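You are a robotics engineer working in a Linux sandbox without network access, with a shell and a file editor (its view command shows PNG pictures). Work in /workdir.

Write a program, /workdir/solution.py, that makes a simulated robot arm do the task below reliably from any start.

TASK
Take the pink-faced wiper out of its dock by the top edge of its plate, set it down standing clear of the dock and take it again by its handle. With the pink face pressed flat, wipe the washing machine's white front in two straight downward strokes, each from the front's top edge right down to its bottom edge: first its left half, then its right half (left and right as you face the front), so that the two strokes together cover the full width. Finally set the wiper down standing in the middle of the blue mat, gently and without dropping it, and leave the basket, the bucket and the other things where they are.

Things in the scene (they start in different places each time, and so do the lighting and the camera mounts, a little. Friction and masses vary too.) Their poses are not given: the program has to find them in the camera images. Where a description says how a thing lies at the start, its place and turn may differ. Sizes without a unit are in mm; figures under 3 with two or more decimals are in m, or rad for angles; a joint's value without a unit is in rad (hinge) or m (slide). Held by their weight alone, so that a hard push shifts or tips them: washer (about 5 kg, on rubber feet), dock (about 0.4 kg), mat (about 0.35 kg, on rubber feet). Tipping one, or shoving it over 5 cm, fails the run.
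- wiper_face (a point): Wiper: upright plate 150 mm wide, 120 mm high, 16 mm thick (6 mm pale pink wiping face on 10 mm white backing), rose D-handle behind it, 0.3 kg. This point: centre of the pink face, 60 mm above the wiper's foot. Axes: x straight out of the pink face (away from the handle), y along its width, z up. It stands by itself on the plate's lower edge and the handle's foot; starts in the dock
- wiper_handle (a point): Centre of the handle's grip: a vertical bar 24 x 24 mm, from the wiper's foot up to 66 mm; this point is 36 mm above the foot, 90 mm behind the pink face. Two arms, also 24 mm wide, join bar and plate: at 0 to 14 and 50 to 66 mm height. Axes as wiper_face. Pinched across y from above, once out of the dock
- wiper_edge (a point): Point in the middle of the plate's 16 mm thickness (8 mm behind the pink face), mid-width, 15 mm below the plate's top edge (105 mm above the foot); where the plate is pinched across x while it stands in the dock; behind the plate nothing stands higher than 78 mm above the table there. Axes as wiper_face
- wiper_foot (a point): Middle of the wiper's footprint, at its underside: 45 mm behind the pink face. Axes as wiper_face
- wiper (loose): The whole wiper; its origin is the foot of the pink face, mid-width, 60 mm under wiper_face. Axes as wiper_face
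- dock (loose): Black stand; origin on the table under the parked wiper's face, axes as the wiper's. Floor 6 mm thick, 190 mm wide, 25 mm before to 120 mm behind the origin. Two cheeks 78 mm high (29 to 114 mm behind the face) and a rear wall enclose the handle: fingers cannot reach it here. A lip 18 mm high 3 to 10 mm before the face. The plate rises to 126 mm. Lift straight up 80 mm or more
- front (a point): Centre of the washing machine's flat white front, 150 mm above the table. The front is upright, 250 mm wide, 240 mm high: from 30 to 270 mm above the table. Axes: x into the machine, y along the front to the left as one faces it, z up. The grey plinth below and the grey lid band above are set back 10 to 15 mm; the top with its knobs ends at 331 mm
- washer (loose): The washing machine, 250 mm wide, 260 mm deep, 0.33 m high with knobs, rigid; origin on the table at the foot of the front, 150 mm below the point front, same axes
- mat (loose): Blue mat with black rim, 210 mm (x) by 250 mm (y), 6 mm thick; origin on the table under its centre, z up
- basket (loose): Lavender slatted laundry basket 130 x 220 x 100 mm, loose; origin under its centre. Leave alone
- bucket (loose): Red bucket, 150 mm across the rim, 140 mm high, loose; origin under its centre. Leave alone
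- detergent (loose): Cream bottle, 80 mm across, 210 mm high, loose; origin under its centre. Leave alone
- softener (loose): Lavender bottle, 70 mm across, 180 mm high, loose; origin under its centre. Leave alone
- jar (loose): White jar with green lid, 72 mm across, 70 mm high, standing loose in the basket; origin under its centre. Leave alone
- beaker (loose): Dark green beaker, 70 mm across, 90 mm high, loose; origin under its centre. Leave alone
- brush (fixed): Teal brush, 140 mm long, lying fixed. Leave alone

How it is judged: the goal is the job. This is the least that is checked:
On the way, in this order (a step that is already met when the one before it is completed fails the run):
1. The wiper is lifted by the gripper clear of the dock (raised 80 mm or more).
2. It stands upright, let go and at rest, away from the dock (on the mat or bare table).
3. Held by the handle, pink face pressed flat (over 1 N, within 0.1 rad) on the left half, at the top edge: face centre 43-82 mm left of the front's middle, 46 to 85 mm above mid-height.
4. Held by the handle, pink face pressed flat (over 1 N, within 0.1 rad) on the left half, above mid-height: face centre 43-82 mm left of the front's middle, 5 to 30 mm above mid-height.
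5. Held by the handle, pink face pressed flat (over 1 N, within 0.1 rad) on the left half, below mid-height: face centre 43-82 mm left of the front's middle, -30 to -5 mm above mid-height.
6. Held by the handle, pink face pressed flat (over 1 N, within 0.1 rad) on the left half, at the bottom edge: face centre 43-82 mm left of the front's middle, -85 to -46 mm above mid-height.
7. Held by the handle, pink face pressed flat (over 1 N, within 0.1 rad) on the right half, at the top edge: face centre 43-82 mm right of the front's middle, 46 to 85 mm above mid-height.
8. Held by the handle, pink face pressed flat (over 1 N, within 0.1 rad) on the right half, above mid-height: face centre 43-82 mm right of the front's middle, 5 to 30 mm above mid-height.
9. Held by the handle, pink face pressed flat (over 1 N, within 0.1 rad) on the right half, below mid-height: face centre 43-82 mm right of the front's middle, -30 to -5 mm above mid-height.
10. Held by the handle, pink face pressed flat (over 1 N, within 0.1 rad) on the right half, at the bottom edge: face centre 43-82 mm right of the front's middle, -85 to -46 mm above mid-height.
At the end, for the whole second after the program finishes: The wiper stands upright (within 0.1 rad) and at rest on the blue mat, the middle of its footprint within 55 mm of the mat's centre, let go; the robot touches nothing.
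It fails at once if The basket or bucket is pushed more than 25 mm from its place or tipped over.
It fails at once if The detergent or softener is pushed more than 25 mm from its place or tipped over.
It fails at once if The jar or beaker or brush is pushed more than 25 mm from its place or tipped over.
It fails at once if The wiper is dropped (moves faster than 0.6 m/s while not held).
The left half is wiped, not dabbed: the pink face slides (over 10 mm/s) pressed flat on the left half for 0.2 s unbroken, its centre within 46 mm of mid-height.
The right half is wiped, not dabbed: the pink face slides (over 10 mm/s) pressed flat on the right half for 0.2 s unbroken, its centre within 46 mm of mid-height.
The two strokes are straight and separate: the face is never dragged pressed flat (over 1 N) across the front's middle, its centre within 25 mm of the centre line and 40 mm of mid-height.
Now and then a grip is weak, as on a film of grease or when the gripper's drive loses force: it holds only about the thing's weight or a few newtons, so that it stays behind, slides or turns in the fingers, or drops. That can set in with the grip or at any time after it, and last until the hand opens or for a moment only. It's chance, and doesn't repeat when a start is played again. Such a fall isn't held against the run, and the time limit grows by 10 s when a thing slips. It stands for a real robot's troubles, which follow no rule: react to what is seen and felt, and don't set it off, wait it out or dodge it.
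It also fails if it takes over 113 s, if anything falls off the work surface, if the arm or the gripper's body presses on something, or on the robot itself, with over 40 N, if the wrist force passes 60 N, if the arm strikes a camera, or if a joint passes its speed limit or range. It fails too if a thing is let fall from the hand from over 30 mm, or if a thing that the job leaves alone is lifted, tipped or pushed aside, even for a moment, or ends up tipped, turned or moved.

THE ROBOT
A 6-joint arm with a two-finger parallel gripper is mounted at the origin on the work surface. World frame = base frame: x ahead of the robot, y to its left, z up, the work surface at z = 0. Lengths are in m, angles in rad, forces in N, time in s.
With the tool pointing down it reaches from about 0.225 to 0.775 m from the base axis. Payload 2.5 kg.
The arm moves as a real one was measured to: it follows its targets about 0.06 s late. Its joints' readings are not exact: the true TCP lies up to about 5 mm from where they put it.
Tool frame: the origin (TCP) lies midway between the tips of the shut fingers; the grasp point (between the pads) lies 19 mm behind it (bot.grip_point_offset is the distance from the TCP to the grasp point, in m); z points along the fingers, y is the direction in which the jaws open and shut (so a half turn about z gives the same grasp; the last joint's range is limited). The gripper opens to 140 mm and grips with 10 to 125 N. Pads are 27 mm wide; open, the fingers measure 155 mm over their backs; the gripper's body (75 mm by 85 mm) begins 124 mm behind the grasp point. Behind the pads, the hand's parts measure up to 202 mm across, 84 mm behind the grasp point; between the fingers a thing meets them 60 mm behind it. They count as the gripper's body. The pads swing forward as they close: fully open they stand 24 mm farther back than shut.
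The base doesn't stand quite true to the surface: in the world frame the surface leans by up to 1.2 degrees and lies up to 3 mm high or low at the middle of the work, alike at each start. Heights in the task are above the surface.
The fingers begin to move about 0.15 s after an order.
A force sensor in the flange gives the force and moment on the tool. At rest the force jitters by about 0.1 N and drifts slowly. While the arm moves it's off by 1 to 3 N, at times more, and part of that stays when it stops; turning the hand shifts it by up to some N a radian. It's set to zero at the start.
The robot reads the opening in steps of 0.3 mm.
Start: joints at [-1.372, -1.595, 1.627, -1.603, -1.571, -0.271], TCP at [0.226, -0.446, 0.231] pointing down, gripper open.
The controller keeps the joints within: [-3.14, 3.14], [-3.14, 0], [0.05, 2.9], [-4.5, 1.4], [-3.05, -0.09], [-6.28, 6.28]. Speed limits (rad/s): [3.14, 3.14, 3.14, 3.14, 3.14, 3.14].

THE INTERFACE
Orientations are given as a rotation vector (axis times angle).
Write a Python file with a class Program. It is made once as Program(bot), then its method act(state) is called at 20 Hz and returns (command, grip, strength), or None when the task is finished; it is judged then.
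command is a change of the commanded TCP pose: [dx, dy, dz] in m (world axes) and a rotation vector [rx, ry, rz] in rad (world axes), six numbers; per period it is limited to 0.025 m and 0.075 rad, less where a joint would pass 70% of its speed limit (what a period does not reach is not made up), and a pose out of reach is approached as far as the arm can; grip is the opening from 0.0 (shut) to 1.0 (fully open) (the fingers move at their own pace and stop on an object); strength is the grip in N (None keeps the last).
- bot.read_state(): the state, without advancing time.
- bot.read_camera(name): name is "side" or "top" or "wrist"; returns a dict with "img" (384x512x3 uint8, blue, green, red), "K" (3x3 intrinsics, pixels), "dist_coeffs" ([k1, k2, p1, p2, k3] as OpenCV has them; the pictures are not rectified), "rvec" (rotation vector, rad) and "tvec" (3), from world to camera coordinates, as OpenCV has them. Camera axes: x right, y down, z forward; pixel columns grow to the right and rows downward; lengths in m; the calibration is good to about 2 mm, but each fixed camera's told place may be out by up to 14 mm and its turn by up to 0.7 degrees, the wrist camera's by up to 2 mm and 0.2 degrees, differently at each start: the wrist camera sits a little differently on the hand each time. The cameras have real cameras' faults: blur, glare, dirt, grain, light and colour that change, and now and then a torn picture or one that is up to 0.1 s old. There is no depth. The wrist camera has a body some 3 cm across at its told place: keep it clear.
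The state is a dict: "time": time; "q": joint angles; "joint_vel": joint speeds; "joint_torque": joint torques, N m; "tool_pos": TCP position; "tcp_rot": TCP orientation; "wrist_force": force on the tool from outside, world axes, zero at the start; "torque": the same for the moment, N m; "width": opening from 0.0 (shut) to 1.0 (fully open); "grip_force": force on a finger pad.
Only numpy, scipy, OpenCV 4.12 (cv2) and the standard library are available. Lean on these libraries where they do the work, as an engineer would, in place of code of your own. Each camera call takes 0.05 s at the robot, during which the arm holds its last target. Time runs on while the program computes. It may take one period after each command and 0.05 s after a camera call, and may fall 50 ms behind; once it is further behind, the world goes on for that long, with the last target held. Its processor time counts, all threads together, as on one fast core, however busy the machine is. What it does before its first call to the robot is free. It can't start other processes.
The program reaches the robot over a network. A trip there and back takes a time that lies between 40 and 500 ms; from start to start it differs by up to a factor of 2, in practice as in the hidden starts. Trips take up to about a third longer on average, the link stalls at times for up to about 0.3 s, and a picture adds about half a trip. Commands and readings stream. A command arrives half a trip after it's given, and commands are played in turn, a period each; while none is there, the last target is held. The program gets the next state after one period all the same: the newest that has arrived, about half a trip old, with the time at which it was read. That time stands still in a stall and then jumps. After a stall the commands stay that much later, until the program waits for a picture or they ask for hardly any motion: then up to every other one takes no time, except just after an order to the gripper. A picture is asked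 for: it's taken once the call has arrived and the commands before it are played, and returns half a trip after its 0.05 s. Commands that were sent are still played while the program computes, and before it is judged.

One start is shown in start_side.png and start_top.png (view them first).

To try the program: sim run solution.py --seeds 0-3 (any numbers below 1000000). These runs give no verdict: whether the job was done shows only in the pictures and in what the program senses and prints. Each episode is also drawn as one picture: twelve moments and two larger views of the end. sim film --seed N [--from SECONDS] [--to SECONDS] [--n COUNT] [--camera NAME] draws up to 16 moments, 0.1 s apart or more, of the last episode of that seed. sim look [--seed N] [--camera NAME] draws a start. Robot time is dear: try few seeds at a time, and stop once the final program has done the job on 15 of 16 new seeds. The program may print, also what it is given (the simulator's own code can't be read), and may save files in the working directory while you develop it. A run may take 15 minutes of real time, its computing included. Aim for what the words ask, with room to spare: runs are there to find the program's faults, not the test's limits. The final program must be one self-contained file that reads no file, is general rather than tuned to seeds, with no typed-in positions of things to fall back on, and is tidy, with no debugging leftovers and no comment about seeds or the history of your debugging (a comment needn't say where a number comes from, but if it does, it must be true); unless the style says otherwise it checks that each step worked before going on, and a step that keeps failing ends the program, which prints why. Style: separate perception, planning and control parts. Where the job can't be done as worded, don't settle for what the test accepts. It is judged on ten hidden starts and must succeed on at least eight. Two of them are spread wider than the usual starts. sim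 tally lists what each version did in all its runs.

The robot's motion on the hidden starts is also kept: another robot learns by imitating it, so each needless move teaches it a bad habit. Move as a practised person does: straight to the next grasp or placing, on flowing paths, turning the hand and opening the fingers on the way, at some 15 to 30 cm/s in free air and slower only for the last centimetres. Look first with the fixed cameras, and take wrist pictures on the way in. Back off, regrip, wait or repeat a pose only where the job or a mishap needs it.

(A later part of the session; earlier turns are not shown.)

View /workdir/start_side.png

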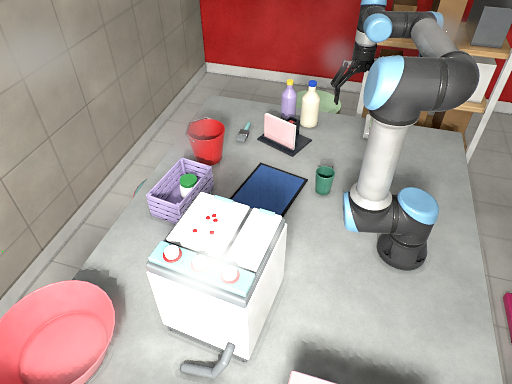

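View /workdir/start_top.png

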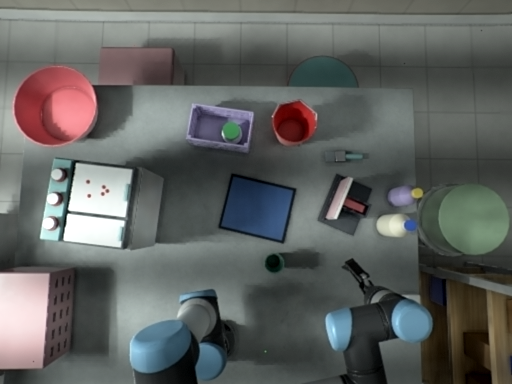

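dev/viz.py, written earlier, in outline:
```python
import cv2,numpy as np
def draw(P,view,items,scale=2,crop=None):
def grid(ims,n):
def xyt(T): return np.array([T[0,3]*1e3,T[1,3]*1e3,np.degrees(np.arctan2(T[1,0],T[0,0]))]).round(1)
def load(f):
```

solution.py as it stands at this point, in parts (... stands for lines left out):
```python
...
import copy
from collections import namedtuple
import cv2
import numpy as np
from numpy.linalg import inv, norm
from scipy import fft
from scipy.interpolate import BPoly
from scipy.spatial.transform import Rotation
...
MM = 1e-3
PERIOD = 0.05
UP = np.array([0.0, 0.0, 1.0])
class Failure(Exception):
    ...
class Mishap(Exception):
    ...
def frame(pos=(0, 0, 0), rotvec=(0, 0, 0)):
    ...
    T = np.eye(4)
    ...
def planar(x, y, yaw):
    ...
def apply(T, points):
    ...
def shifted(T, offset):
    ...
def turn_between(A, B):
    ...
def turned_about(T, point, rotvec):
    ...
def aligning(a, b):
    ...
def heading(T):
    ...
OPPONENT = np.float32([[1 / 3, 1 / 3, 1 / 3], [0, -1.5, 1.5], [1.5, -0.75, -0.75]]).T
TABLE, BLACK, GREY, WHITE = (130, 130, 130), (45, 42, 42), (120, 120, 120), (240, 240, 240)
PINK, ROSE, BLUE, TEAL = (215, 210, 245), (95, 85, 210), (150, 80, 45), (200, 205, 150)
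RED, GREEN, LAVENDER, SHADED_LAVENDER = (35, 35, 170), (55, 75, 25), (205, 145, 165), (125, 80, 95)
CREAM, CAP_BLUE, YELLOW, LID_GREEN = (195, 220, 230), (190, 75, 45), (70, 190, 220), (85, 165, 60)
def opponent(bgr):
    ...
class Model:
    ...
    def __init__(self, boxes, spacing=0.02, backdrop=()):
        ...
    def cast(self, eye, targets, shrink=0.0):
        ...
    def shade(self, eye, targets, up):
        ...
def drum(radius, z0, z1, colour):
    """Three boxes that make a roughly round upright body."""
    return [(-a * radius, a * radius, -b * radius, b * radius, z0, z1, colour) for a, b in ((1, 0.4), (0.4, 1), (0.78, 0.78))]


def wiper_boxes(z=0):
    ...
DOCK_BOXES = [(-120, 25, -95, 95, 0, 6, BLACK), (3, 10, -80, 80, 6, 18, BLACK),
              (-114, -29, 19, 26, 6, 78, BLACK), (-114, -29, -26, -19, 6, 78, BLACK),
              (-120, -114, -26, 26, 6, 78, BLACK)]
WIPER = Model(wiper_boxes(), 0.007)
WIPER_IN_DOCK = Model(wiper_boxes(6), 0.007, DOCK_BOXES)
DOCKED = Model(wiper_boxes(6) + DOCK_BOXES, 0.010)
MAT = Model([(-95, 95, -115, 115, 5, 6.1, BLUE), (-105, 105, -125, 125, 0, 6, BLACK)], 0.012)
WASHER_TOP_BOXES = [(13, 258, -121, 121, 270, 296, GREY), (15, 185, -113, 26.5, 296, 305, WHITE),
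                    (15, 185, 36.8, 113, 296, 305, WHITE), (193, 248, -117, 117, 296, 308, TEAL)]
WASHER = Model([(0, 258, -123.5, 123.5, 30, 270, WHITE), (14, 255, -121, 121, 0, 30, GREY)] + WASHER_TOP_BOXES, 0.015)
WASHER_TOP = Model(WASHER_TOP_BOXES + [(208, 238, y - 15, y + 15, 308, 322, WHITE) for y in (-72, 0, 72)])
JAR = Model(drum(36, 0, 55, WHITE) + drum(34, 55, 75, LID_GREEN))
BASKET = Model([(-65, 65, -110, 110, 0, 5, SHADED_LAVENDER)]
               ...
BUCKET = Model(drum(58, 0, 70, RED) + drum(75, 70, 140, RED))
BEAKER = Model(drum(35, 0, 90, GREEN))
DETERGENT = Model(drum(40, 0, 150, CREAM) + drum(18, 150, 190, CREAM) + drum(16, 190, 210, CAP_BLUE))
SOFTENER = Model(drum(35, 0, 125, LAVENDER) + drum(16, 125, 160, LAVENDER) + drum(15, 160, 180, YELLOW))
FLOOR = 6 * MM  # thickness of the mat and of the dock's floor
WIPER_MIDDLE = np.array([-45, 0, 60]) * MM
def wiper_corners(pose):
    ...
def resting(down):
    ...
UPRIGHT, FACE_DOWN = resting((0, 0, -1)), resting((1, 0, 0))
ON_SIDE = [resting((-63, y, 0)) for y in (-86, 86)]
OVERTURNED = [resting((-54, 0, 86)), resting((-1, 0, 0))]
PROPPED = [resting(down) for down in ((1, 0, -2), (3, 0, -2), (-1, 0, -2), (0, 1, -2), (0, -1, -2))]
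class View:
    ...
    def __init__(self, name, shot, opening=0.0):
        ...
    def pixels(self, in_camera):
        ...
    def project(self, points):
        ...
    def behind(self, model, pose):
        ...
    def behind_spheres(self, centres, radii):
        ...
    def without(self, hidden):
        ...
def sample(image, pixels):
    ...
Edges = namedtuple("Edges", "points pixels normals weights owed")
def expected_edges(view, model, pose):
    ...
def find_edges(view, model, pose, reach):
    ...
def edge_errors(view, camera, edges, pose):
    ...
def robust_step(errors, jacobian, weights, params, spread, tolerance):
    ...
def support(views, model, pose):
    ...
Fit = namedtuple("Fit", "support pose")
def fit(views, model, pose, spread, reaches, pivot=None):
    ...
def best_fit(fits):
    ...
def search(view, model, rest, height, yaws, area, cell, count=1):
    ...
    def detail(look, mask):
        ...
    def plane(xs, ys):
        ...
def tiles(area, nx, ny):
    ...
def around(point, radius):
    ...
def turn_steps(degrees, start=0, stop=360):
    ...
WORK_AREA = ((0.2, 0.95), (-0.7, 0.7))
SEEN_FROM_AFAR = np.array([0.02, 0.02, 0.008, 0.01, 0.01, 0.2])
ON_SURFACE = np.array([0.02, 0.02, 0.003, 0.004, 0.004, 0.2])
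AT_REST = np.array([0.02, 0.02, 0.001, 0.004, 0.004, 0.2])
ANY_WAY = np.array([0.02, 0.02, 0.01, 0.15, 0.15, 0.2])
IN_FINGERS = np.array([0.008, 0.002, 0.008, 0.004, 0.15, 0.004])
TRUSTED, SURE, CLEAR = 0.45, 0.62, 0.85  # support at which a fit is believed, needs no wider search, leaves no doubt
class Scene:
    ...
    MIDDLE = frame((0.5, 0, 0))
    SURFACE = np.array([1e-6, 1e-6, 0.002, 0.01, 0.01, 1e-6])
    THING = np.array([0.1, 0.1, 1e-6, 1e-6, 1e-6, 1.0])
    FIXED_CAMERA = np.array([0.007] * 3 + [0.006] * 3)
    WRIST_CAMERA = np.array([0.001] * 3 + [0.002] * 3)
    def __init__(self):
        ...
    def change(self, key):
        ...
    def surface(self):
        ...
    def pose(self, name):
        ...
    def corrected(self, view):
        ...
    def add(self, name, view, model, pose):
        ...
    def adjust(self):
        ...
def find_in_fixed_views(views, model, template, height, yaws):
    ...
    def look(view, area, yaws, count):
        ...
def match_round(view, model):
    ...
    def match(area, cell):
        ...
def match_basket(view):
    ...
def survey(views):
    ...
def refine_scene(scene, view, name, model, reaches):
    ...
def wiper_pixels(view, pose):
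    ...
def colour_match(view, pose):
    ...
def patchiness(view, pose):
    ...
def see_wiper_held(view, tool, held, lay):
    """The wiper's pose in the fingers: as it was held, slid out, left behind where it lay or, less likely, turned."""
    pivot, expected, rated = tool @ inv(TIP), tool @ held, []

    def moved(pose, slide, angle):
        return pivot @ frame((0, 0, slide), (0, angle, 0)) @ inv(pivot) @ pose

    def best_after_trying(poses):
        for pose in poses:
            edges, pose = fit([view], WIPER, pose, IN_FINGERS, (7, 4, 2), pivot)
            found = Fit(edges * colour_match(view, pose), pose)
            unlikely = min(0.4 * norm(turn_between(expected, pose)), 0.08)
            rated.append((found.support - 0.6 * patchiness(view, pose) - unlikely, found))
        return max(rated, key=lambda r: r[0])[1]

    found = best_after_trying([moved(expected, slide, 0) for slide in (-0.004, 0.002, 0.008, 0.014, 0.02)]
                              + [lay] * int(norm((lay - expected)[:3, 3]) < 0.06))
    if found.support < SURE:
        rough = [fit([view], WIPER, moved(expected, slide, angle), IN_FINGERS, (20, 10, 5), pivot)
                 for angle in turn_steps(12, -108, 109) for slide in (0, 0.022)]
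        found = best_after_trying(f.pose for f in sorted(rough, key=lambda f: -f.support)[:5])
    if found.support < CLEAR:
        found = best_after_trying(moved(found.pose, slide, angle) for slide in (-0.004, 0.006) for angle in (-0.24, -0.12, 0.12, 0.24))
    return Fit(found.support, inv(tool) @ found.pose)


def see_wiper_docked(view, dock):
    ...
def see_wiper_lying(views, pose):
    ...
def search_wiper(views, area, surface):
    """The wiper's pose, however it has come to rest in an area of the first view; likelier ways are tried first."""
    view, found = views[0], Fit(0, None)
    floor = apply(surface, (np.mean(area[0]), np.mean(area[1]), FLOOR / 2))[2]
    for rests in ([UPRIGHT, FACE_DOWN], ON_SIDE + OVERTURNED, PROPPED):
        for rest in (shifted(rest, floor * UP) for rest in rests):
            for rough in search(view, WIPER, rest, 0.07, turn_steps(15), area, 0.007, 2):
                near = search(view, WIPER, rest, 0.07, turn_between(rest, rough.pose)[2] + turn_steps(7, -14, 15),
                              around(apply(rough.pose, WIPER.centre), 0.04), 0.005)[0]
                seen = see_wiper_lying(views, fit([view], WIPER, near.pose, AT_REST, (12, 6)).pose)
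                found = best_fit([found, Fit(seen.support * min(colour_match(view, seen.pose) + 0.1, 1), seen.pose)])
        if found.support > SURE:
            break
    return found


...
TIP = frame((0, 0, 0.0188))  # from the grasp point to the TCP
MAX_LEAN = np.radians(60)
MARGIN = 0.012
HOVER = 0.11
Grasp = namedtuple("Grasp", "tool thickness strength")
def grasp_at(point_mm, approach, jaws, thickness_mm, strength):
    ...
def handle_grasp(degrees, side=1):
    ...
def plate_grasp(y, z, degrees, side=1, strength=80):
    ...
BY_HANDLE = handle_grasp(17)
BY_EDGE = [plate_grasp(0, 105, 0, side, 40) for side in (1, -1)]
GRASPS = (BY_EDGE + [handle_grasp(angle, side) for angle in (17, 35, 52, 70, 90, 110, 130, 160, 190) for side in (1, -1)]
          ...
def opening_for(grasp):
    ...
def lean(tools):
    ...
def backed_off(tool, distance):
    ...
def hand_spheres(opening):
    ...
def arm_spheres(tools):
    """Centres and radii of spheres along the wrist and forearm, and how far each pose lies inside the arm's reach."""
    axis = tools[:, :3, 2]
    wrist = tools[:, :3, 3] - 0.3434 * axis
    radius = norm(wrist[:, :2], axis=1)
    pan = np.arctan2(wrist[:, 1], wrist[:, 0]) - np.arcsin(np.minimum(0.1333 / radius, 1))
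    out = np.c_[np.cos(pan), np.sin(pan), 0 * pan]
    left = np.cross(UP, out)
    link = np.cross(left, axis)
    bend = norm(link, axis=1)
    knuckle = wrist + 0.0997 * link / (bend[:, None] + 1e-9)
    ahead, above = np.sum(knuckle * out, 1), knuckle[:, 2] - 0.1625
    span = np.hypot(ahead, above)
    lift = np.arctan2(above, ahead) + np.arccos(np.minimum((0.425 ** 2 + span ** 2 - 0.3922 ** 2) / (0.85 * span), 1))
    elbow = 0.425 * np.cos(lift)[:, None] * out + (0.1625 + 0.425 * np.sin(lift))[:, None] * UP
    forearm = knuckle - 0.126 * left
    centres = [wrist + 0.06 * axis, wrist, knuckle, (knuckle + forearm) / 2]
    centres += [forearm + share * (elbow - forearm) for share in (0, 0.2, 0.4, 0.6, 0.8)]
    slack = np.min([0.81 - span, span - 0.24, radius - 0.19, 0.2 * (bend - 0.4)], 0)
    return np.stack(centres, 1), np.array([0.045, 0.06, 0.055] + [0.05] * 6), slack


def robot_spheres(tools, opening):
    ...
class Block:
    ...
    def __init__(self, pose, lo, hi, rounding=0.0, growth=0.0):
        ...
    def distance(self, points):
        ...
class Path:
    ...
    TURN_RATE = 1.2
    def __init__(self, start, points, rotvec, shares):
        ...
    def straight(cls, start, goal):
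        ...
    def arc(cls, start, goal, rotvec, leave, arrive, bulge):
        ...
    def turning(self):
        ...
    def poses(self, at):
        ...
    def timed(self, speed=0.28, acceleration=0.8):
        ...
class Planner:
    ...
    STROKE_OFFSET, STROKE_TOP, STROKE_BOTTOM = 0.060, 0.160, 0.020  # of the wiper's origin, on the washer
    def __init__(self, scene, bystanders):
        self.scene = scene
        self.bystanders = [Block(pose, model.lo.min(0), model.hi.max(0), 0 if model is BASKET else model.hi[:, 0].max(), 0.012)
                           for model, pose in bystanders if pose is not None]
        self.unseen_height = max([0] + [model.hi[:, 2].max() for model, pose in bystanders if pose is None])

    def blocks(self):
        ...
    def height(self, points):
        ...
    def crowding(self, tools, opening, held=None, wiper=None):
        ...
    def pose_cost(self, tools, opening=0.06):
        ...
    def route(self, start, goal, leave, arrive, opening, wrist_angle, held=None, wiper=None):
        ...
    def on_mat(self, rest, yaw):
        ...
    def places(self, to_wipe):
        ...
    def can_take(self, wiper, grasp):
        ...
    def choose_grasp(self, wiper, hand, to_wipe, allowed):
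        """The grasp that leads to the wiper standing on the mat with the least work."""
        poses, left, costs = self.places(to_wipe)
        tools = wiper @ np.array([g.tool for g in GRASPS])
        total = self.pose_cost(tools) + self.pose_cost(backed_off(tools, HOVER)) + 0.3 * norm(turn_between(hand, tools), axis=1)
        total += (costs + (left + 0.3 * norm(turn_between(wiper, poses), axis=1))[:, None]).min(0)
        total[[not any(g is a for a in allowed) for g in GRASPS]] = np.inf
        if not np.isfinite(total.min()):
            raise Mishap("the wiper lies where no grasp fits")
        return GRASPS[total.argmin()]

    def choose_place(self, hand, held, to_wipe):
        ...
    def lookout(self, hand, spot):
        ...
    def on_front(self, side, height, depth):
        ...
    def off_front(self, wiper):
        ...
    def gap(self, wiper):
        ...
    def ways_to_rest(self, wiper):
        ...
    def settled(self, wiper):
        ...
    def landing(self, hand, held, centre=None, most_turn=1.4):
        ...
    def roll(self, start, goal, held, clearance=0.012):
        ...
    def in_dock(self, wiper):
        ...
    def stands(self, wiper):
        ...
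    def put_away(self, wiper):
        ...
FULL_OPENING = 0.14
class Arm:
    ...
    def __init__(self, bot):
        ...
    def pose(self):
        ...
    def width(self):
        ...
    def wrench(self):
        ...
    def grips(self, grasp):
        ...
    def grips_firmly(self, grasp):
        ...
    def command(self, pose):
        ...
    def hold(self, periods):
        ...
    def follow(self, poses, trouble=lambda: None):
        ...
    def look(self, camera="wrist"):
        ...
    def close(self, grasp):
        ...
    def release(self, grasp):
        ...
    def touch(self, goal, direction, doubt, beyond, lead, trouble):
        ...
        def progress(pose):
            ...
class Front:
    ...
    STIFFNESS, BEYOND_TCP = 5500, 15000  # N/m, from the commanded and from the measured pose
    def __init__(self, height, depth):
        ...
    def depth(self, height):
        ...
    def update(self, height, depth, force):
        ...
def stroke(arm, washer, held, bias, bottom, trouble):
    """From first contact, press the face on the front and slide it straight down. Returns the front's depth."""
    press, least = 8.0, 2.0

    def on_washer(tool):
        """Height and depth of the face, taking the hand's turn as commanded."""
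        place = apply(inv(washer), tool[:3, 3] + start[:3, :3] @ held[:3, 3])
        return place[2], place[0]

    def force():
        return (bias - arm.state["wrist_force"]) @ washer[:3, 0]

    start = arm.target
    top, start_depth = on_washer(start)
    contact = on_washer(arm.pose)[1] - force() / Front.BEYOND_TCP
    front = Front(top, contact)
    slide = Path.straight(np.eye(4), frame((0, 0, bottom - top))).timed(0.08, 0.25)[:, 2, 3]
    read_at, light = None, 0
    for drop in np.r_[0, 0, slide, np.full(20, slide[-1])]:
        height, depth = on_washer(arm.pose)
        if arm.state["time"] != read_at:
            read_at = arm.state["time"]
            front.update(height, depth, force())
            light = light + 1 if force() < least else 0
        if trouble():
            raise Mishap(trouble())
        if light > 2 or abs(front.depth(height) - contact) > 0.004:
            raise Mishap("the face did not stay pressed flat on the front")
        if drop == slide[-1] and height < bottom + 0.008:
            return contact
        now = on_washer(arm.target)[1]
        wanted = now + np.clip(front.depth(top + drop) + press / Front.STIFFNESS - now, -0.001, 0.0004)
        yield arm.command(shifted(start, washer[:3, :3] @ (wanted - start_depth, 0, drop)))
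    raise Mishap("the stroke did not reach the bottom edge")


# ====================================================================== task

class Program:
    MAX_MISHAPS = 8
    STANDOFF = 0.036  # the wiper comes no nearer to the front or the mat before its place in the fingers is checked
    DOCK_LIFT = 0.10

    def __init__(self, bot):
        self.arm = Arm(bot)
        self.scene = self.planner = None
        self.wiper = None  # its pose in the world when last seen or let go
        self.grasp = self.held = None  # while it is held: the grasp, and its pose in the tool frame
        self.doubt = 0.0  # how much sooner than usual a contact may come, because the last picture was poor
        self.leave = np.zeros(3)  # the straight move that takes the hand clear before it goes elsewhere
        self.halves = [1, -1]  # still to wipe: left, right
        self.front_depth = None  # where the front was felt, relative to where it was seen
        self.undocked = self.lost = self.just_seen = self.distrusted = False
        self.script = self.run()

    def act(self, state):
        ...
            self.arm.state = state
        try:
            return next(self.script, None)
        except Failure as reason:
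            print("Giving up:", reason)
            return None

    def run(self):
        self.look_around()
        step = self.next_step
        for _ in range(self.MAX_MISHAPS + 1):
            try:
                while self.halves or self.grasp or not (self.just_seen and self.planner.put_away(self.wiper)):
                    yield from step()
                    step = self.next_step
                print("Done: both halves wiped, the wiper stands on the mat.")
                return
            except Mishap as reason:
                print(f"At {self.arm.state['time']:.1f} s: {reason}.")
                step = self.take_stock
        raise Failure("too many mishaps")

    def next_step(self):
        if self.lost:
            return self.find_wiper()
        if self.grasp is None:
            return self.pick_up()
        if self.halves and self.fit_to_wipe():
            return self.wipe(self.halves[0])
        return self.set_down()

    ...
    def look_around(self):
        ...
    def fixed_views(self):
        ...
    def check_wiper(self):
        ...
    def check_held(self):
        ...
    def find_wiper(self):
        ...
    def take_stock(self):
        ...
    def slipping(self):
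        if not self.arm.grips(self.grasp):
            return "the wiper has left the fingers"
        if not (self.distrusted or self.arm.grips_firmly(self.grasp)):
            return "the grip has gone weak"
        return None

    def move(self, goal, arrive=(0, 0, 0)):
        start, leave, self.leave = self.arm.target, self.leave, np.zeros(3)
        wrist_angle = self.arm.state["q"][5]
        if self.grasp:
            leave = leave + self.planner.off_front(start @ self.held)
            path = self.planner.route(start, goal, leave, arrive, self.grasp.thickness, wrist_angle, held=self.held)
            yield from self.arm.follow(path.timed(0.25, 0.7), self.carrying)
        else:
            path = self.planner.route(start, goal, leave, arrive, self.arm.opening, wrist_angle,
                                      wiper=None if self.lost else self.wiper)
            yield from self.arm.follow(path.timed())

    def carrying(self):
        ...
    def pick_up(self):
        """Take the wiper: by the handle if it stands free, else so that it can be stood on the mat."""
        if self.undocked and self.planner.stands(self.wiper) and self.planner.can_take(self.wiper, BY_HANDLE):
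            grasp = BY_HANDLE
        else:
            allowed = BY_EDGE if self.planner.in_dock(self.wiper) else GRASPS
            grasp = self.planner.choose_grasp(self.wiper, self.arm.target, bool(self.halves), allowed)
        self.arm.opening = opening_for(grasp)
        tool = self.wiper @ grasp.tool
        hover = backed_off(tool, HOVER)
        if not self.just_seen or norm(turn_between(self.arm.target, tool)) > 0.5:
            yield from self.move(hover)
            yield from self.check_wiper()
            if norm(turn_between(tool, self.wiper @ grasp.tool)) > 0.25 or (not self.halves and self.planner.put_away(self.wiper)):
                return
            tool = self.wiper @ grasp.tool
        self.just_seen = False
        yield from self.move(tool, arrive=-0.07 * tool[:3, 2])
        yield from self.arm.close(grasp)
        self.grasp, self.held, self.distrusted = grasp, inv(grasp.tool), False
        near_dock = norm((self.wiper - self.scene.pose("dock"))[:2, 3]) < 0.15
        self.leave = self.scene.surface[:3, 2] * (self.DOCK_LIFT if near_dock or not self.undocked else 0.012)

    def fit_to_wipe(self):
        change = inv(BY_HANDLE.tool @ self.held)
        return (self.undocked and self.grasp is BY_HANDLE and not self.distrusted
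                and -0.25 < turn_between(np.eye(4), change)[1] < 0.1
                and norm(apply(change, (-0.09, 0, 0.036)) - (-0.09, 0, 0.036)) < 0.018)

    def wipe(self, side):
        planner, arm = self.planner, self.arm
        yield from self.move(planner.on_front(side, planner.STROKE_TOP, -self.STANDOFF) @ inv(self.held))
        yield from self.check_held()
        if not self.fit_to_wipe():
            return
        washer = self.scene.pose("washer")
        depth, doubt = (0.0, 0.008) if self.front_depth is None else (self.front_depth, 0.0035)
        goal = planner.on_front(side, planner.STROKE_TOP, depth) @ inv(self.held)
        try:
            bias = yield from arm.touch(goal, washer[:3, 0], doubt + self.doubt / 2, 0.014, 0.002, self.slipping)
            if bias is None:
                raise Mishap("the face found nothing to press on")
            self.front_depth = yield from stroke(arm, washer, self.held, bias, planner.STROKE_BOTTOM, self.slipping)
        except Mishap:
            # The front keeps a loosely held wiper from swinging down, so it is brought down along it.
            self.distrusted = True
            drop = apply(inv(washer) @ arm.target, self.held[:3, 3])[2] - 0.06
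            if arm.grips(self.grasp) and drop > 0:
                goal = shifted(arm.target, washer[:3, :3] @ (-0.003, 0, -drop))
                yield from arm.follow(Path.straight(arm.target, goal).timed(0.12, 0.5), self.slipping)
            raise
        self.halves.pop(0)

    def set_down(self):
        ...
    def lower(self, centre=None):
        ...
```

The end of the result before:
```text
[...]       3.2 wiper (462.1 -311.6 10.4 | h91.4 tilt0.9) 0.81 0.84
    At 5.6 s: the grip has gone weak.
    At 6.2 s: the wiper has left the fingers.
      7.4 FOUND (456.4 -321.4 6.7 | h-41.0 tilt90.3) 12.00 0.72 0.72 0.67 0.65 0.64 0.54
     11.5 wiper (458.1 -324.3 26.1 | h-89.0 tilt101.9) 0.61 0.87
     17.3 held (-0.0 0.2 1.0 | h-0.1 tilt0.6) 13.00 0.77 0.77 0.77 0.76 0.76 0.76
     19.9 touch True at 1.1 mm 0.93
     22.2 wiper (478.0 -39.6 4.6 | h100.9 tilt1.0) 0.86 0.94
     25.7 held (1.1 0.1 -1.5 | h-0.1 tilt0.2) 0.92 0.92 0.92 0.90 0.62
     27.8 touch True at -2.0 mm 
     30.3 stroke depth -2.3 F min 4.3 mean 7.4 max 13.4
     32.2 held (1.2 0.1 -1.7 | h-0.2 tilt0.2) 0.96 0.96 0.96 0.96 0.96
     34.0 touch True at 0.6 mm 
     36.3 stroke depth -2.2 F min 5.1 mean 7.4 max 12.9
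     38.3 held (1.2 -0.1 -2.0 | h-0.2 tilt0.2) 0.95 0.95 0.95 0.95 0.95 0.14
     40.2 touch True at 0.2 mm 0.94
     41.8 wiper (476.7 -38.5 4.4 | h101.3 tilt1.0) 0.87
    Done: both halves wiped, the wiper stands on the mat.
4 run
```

```bash
cd /workdir && sim film --seed 34 --from 5 --to 20 --n 16 --camera side; sim film --seed 31 --from 20 --to 50 --n 16 --camera side; sim tally | tail -4
```

```text
picture: /workdir/pics/part_1_34.png
picture: /workdir/pics/part_2_31.png
version 9, dev/try.py: 4 runs, on seeds 24-27; peak wrist force 55 N, highest fall 113 mm, largest shift of a thing to be left alone 0 mm
version 10, dev/try.py: 4 runs, on seeds 24,28-30; peak wrist force 24 N, highest fall 58 mm, largest shift of a thing to be left alone 0 mm
version 11, dev/try.py: 4 runs, on seeds 31-34; peak wrist force 23 N, highest fall 84 mm, largest shift of a thing to be left alone 0 mm
The program as it stands hasn't run.
```

View /workdir/pics/part_1_34.png

View /workdir/pics/part_2_31.png

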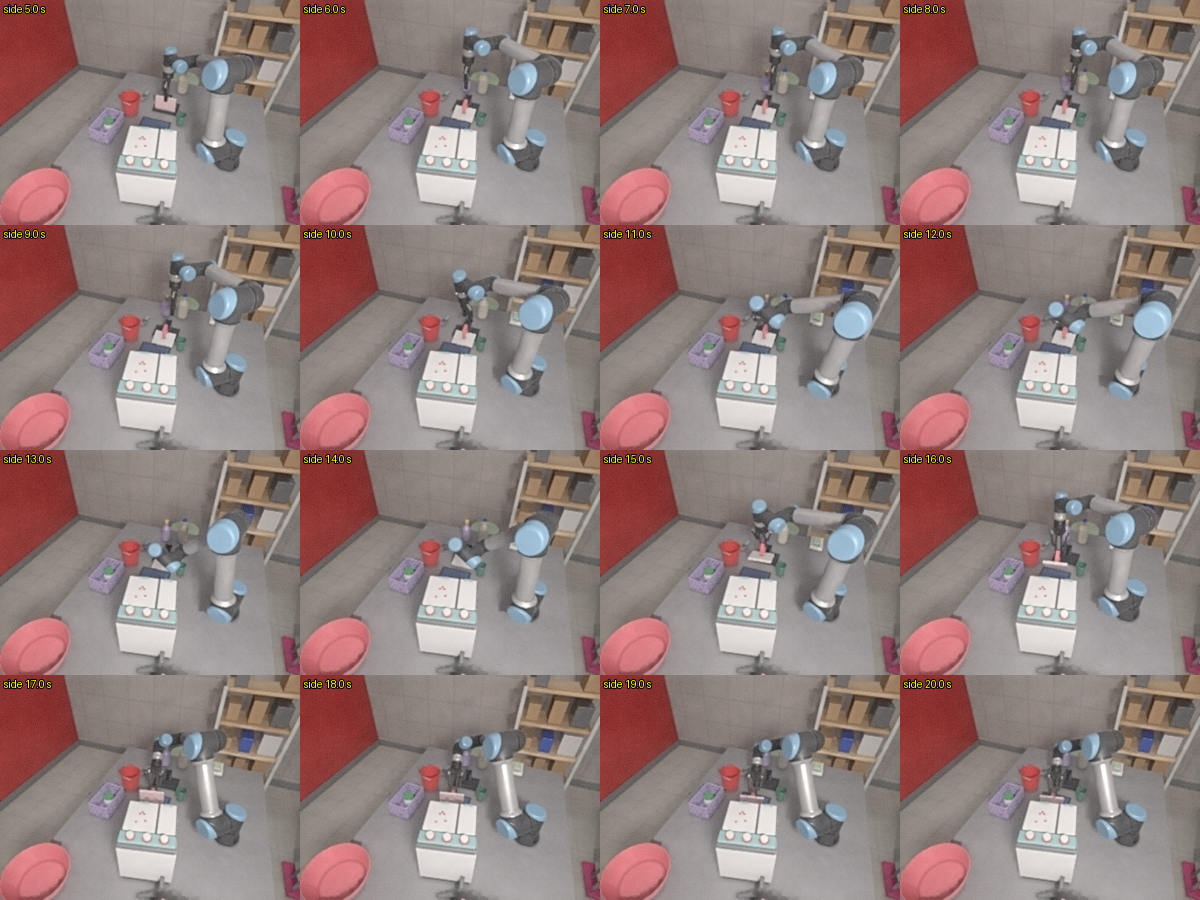

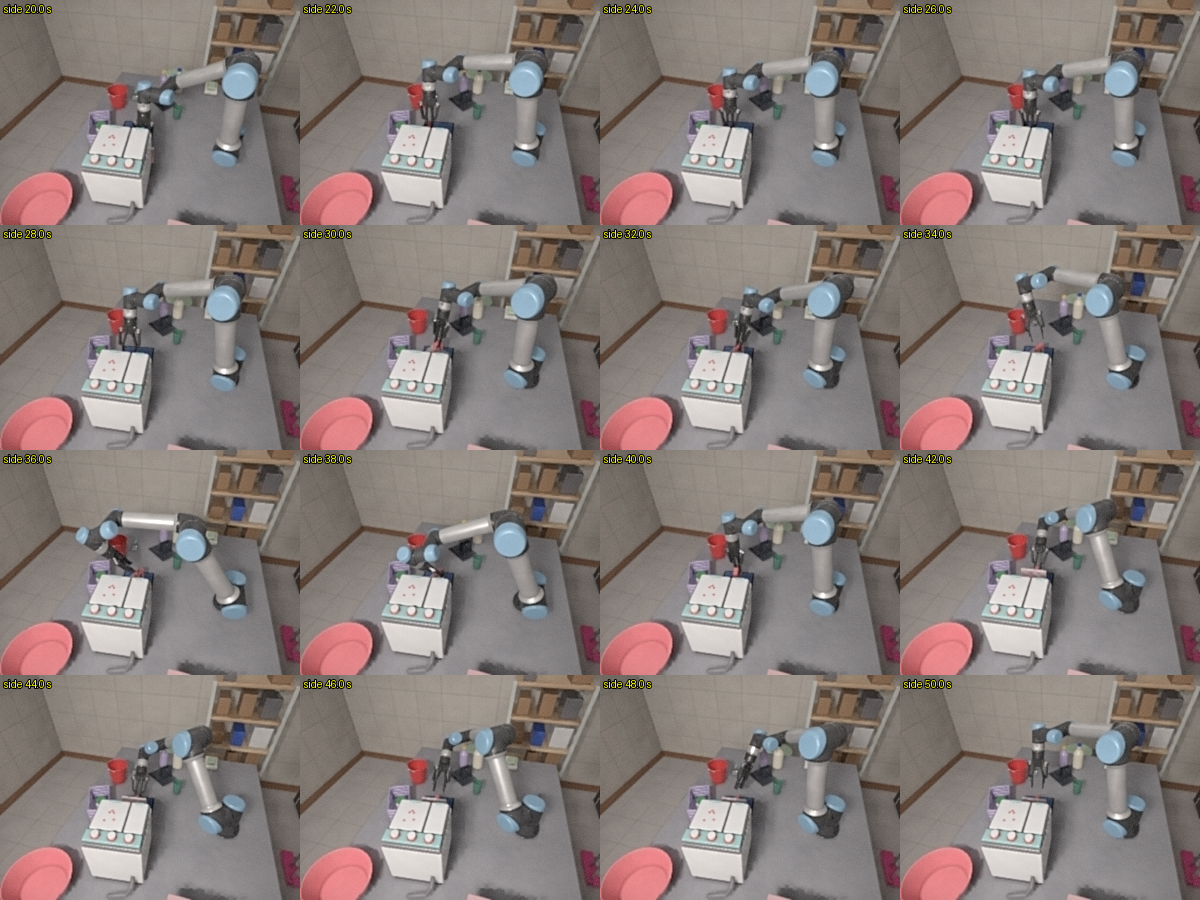

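```bash
cd /workdir && python3 - <<'E'
s=open('solution.py').read()
a=s.index("    def run(self):");b=s.index("    def next_step(self):")
s=s[:a]+'''    def run(self):
        self.look_around()
        step, mishaps = self.next_step, 0
        for _ in range(self.MAX_STEPS):
            try:
                yield from step()
                step = self.next_step
            except Mishap as reason:
                print(f"At {self.arm.state['time']:.1f} s: {reason}.")
                step, mishaps = self.take_stock, mishaps + 1
                if mishaps > self.MAX_MISHAPS:
                    raise Failure(f"too many mishaps, the last being that {reason}") from None
            if not self.halves and self.just_seen and self.planner.put_away(self.wiper):
                print("Done: both halves wiped, the wiper stands on the mat.")
                return
        raise Failure("taking the wiper and putting it down again gets the job no further")

'''+s[b:]
s=s.replace("    MAX_MISHAPS = 8\n","    MAX_STEPS, MAX_MISHAPS = 32, 8\n")
s=s.replace("view, found = views[0], Fit(0, None)","view, found = views[0], Fit(-1, None)")
s=s.replace('''        self.undocked = self.lost = self.just_seen = self.distrusted = False
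''','''        self.undocked = False  # the hand has lifted it clear of the dock
        self.lost = False  # it has fallen and must be looked for
        self.just_seen = False  # it has been measured at rest since the hand last made for it
        self.distrusted = False  # the present grip has let it slip, and serves only to put it down
''')
s=s.replace('''    axis = tools[:, :3, 2]
    wrist = tools[:, :3, 3] - 0.3434 * axis
    radius = norm(wrist[:, :2], axis=1)
    pan = np.arctan2(wrist[:, 1], wrist[:, 0]) - np.arcsin(np.minimum(0.1333 / radius, 1))''','''    shoulder_height, upper, lower, side_offset, wrist_link, tool_length = 0.1625, 0.425, 0.3922, 0.1333, 0.0997, 0.3434
    axis = tools[:, :3, 2]
    wrist = tools[:, :3, 3] - tool_length * axis
    radius = norm(wrist[:, :2], axis=1)
    pan = np.arctan2(wrist[:, 1], wrist[:, 0]) - np.arcsin(np.minimum(side_offset / radius, 1))''')
s=s.replace("wrist + 0.0997 * link","wrist + wrist_link * link").replace("knuckle[:, 2] - 0.1625","knuckle[:, 2] - shoulder_height")
s=s.replace("np.minimum((0.425 ** 2 + span ** 2 - 0.3922 ** 2) / (0.85 * span), 1)","np.minimum((upper ** 2 + span ** 2 - lower ** 2) / (2 * upper * span), 1)")
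s=s.replace("0.425 * np.cos(lift)[:, None] * out + (0.1625 + 0.425 * np.sin(lift))","upper * np.cos(lift)[:, None] * out + (shoulder_height + upper * np.sin(lift))")
s=s.replace('''        found = best_after_trying(moved(found.pose, slide, angle) for slide in (-0.004, 0.006) for angle in (-0.24, -0.12, 0.12, 0.24))''',
'''        found = best_after_trying([moved(found.pose, slide, angle)
                                   for slide in (-0.004, 0.006) for angle in (-0.24, -0.12, 0.12, 0.24)])''')
s=s.replace('''        """Take the wiper: by the handle if it stands free, else so that it can be stood on the mat."""''',
'''        """Take the wiper: by the handle if it stands free, else so that it can be stood on the mat.

        It is looked at on the way in, and left alone if that shows the job to be done.
        """''')
s=s.replace('''            if norm(turn_between(tool, self.wiper @ grasp.tool)) > 0.25 or (not self.halves and self.planner.put_away(self.wiper)):
''','''            if self.finished() or norm(turn_between(tool, self.wiper @ grasp.tool)) > 0.25:
''')
s=s.replace('''            if not self.halves and self.just_seen and self.planner.put_away(self.wiper):
''','''            if self.finished():
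''')
s=s.replace('''    def next_step(self):''','''    def finished(self):
        return not self.halves and self.just_seen and self.planner.put_away(self.wiper)

    def next_step(self):''')
s=s.replace('''    def wipe(self, side):
''','''    def wipe(self, side):
        """One stroke down the left (side 1) or right half of the front."""
''')
s=s.replace('''    def move(self, goal, arrive=(0, 0, 0)):
''','''    def move(self, goal, arrive=(0, 0, 0)):
        """Go to a tool pose by a clear route, coming in from goal + arrive."""
''')
open('solution.py','w').write(s)
E
python3 - <<'E'
import ast,re,sys
s=open('/workdir/solution.py').read();t=ast.parse(s)
names=set()
for n in ast.walk(t):
    if isinstance(n,(ast.FunctionDef,ast.ClassDef)):names.add(n.name)
    if isinstance(n,ast.Name) and isinstance(n.ctx,ast.Store):names.add(n.id)
    if isinstance(n,ast.Attribute) and isinstance(n.ctx,ast.Store):names.add(n.attr)
    if isinstance(n,ast.arg):names.add(n.arg)
print([n for n in names if len(re.findall(r'\b'+n+r'\b',s))<2])
for f in ast.walk(t):
    if isinstance(f,ast.FunctionDef):
        st={n.id for n in ast.walk(f) if isinstance(n,ast.Name) and isinstance(n.ctx,ast.Store)}|{a.arg for a in f.args.args}
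        ld={n.id for n in ast.walk(f) if isinstance(n,ast.Name) and isinstance(n.ctx,ast.Load)}
        if st-ld-{'_','self'}:print(f.name,st-ld)
print([(i+1,len(l)) for i,l in enumerate(s.split('\n')) if len(l)>125]);print(re.findall('seed|open\(',s))
sys.path[:0]=['/workdir','/workdir/dev'];import solution as P;from viz import *
x=[x for x in load('/workdir/data/r20.pk')[1] if x[1]=='wrist'][0];v=P.View(x[1],x[2])
for p in (P.frame((3,3,0)),P.frame((0.4,-.4,2))):
    print(P.colour_match(v,p),P.patchiness(v,p),P.fit([v],P.WIPER,p,P.AT_REST,(5,2)).support)
E
cat dev/plot.py
```

```text
['act']
[(129, 126), (755, 127), (841, 128)]
[]
0.0 0.0 0.0
0.0 0.0 0.0
import sys,cv2,numpy as np
sys.path.insert(0,'dev');from viz import *
def panel(t,ys,title,w=1900,h=170,lim=None,marks=()):
    im=np.full((h,w,3),255,np.uint8);ys=np.array(ys,float).reshape(len(t),-1)
    lo,hi=lim or (np.nanmin(ys),np.nanmax(ys)+1e-6)
    X=lambda a:(a-t[0])/(t[-1]-t[0])*(w-60)+55;Y=lambda y:h-5-(np.clip(y,lo,hi)-lo)/(hi-lo)*(h-10)
    for v in np.linspace(lo,hi,5):
        cv2.line(im,(55,int(Y(v))),(w,int(Y(v))),(220,220,220));cv2.putText(im,'%.3g'%v,(0,int(np.clip(Y(v)+4,10,h-2))),0,.4,(0,0,0))
    for s in range(int(t[0])+1,int(t[-1])+1):
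        cv2.line(im,(int(X(s)),0),(int(X(s)),h),(235,235,235));cv2.putText(im,str(s),(int(X(s)),h-3),0,.35,(90,90,90))
    for k in range(ys.shape[1]):cv2.polylines(im,[np.int32(np.c_[X(t),Y(ys[:,k])])],False,[(0,0,220),(0,150,0),(220,0,0),(0,0,0)][k],1,cv2.LINE_AA)
    for a,n in marks: cv2.putText(im,n,(int(X(a)),28),0,.4,(150,0,150))
    cv2.putText(im,title,(60,12),0,.45,(0,0,0));im[-1]=0;return im
if __name__=='__main__':
  out=[]
  for f in sys.argv[3:]:
    log=[l for l in load(f)[0] if float(sys.argv[1])<=l[1]['time']<=float(sys.argv[2])]
    t=np.array([l[1]['time'] for l in log]);g=lambda k:np.array([l[1][k] for l in log])
    marks=[(t[i],log[i][0]) for i in range(1,len(log)) if log[i][0]!=log[i-1][0]]
    out+=[panel(t,g('wrist_force'),f+' force',marks=marks,h=240),panel(t,g('torque'),'torque',h=130),panel(t,np.c_[g('width')*140,g('grip_force'),g('tool_pos')[:,2]*500],'width, grip, z/2',h=130)]
  cv2.imwrite('pics/p.png',np.vstack(out))
<stdin>:15: SyntaxWarning: invalid escape sequence '\('
```

```bash
cd /workdir && python3 - <<'E'
s=open('solution.py').read()
s=s.replace('''    return [(-a * radius, a * radius, -b * radius, b * radius, z0, z1, colour) for a, b in ((1, 0.4), (0.4, 1), (0.78, 0.78))]''','''    return [(-x, x, -y, y, z0, z1, colour) for x, y in radius * np.array([(1, 0.4), (0.4, 1), (0.78, 0.78)])]''')
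s=s.replace('''        self.bystanders = [Block(pose, model.lo.min(0), model.hi.max(0), 0 if model is BASKET else model.hi[:, 0].max(), 0.012)
                           for model, pose in bystanders if pose is not None]''','''        self.bystanders = [Block(pose, model.lo.min(0), model.hi.max(0), rounding=model.hi[:, 0].max() * (model is not BASKET),
                                 growth=0.012) for model, pose in bystanders if pose is not None]'''.replace("rounding=model.hi[:, 0].max() * (model is not BASKET),\n                                 growth=0.012) for","growth=0.012,\n                                 rounding=0 if model is BASKET else model.hi[:, 0].max())\n                           for"))
s=s.replace('''        total = self.pose_cost(tools) + self.pose_cost(backed_off(tools, HOVER)) + 0.3 * norm(turn_between(hand, tools), axis=1)
''','''        total = self.pose_cost(tools) + self.pose_cost(backed_off(tools, HOVER))
        total += 0.3 * norm(turn_between(hand, tools), axis=1)
''')
open('solution.py','w').write(s)
import sys;sys.path[:0]=['dev','.']
from plot import *
from scipy.spatial.transform import Rotation as R
out=[]
for f in ('data/r21.pk','data/r30.pk'):
    log=load(f)[0];t=np.array([l[1]['time'] for l in log]);k=np.r_[True,np.diff(t)>.02];log=[l for l,q in zip(log,k) if q];t=t[k]
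    p=np.array([l[1]['tool_pos'] for l in log]);r=R.from_rotvec([l[1]['tcp_rot'] for l in log])
    v=np.linalg.norm(p[2:]-p[:-2],axis=1)/(t[2:]-t[:-2]);w=(r[2:]*r[:-2].inv()).magnitude()/(t[2:]-t[:-2])
    marks=[(t[i],log[i][0]) for i in range(1,len(log)) if log[i][0]!=log[i-1][0]]
    out+=[panel(t[1:-1],np.c_[v,w/4],f+' speed m/s, turn/4',marks=marks,h=260),panel(t,np.array([l[1]['wrist_force'] for l in log]),'force',h=200),panel(t,p[:,2],'z',h=120)]
cv2.imwrite('pics/p.png',np.vstack(out))
E
grep -n -A3 "self.bystanders = " solution.py
```

View /workdir/pics/p.png

```text
755:        self.bystanders = [Block(pose, model.lo.min(0), model.hi.max(0), growth=0.012,
756-                                 rounding=0 if model is BASKET else model.hi[:, 0].max())
757-                           for model, pose in bystanders if pose is not None]
758-        self.unseen_height = max([0] + [model.hi[:, 2].max() for model, pose in bystanders if pose is None])
```

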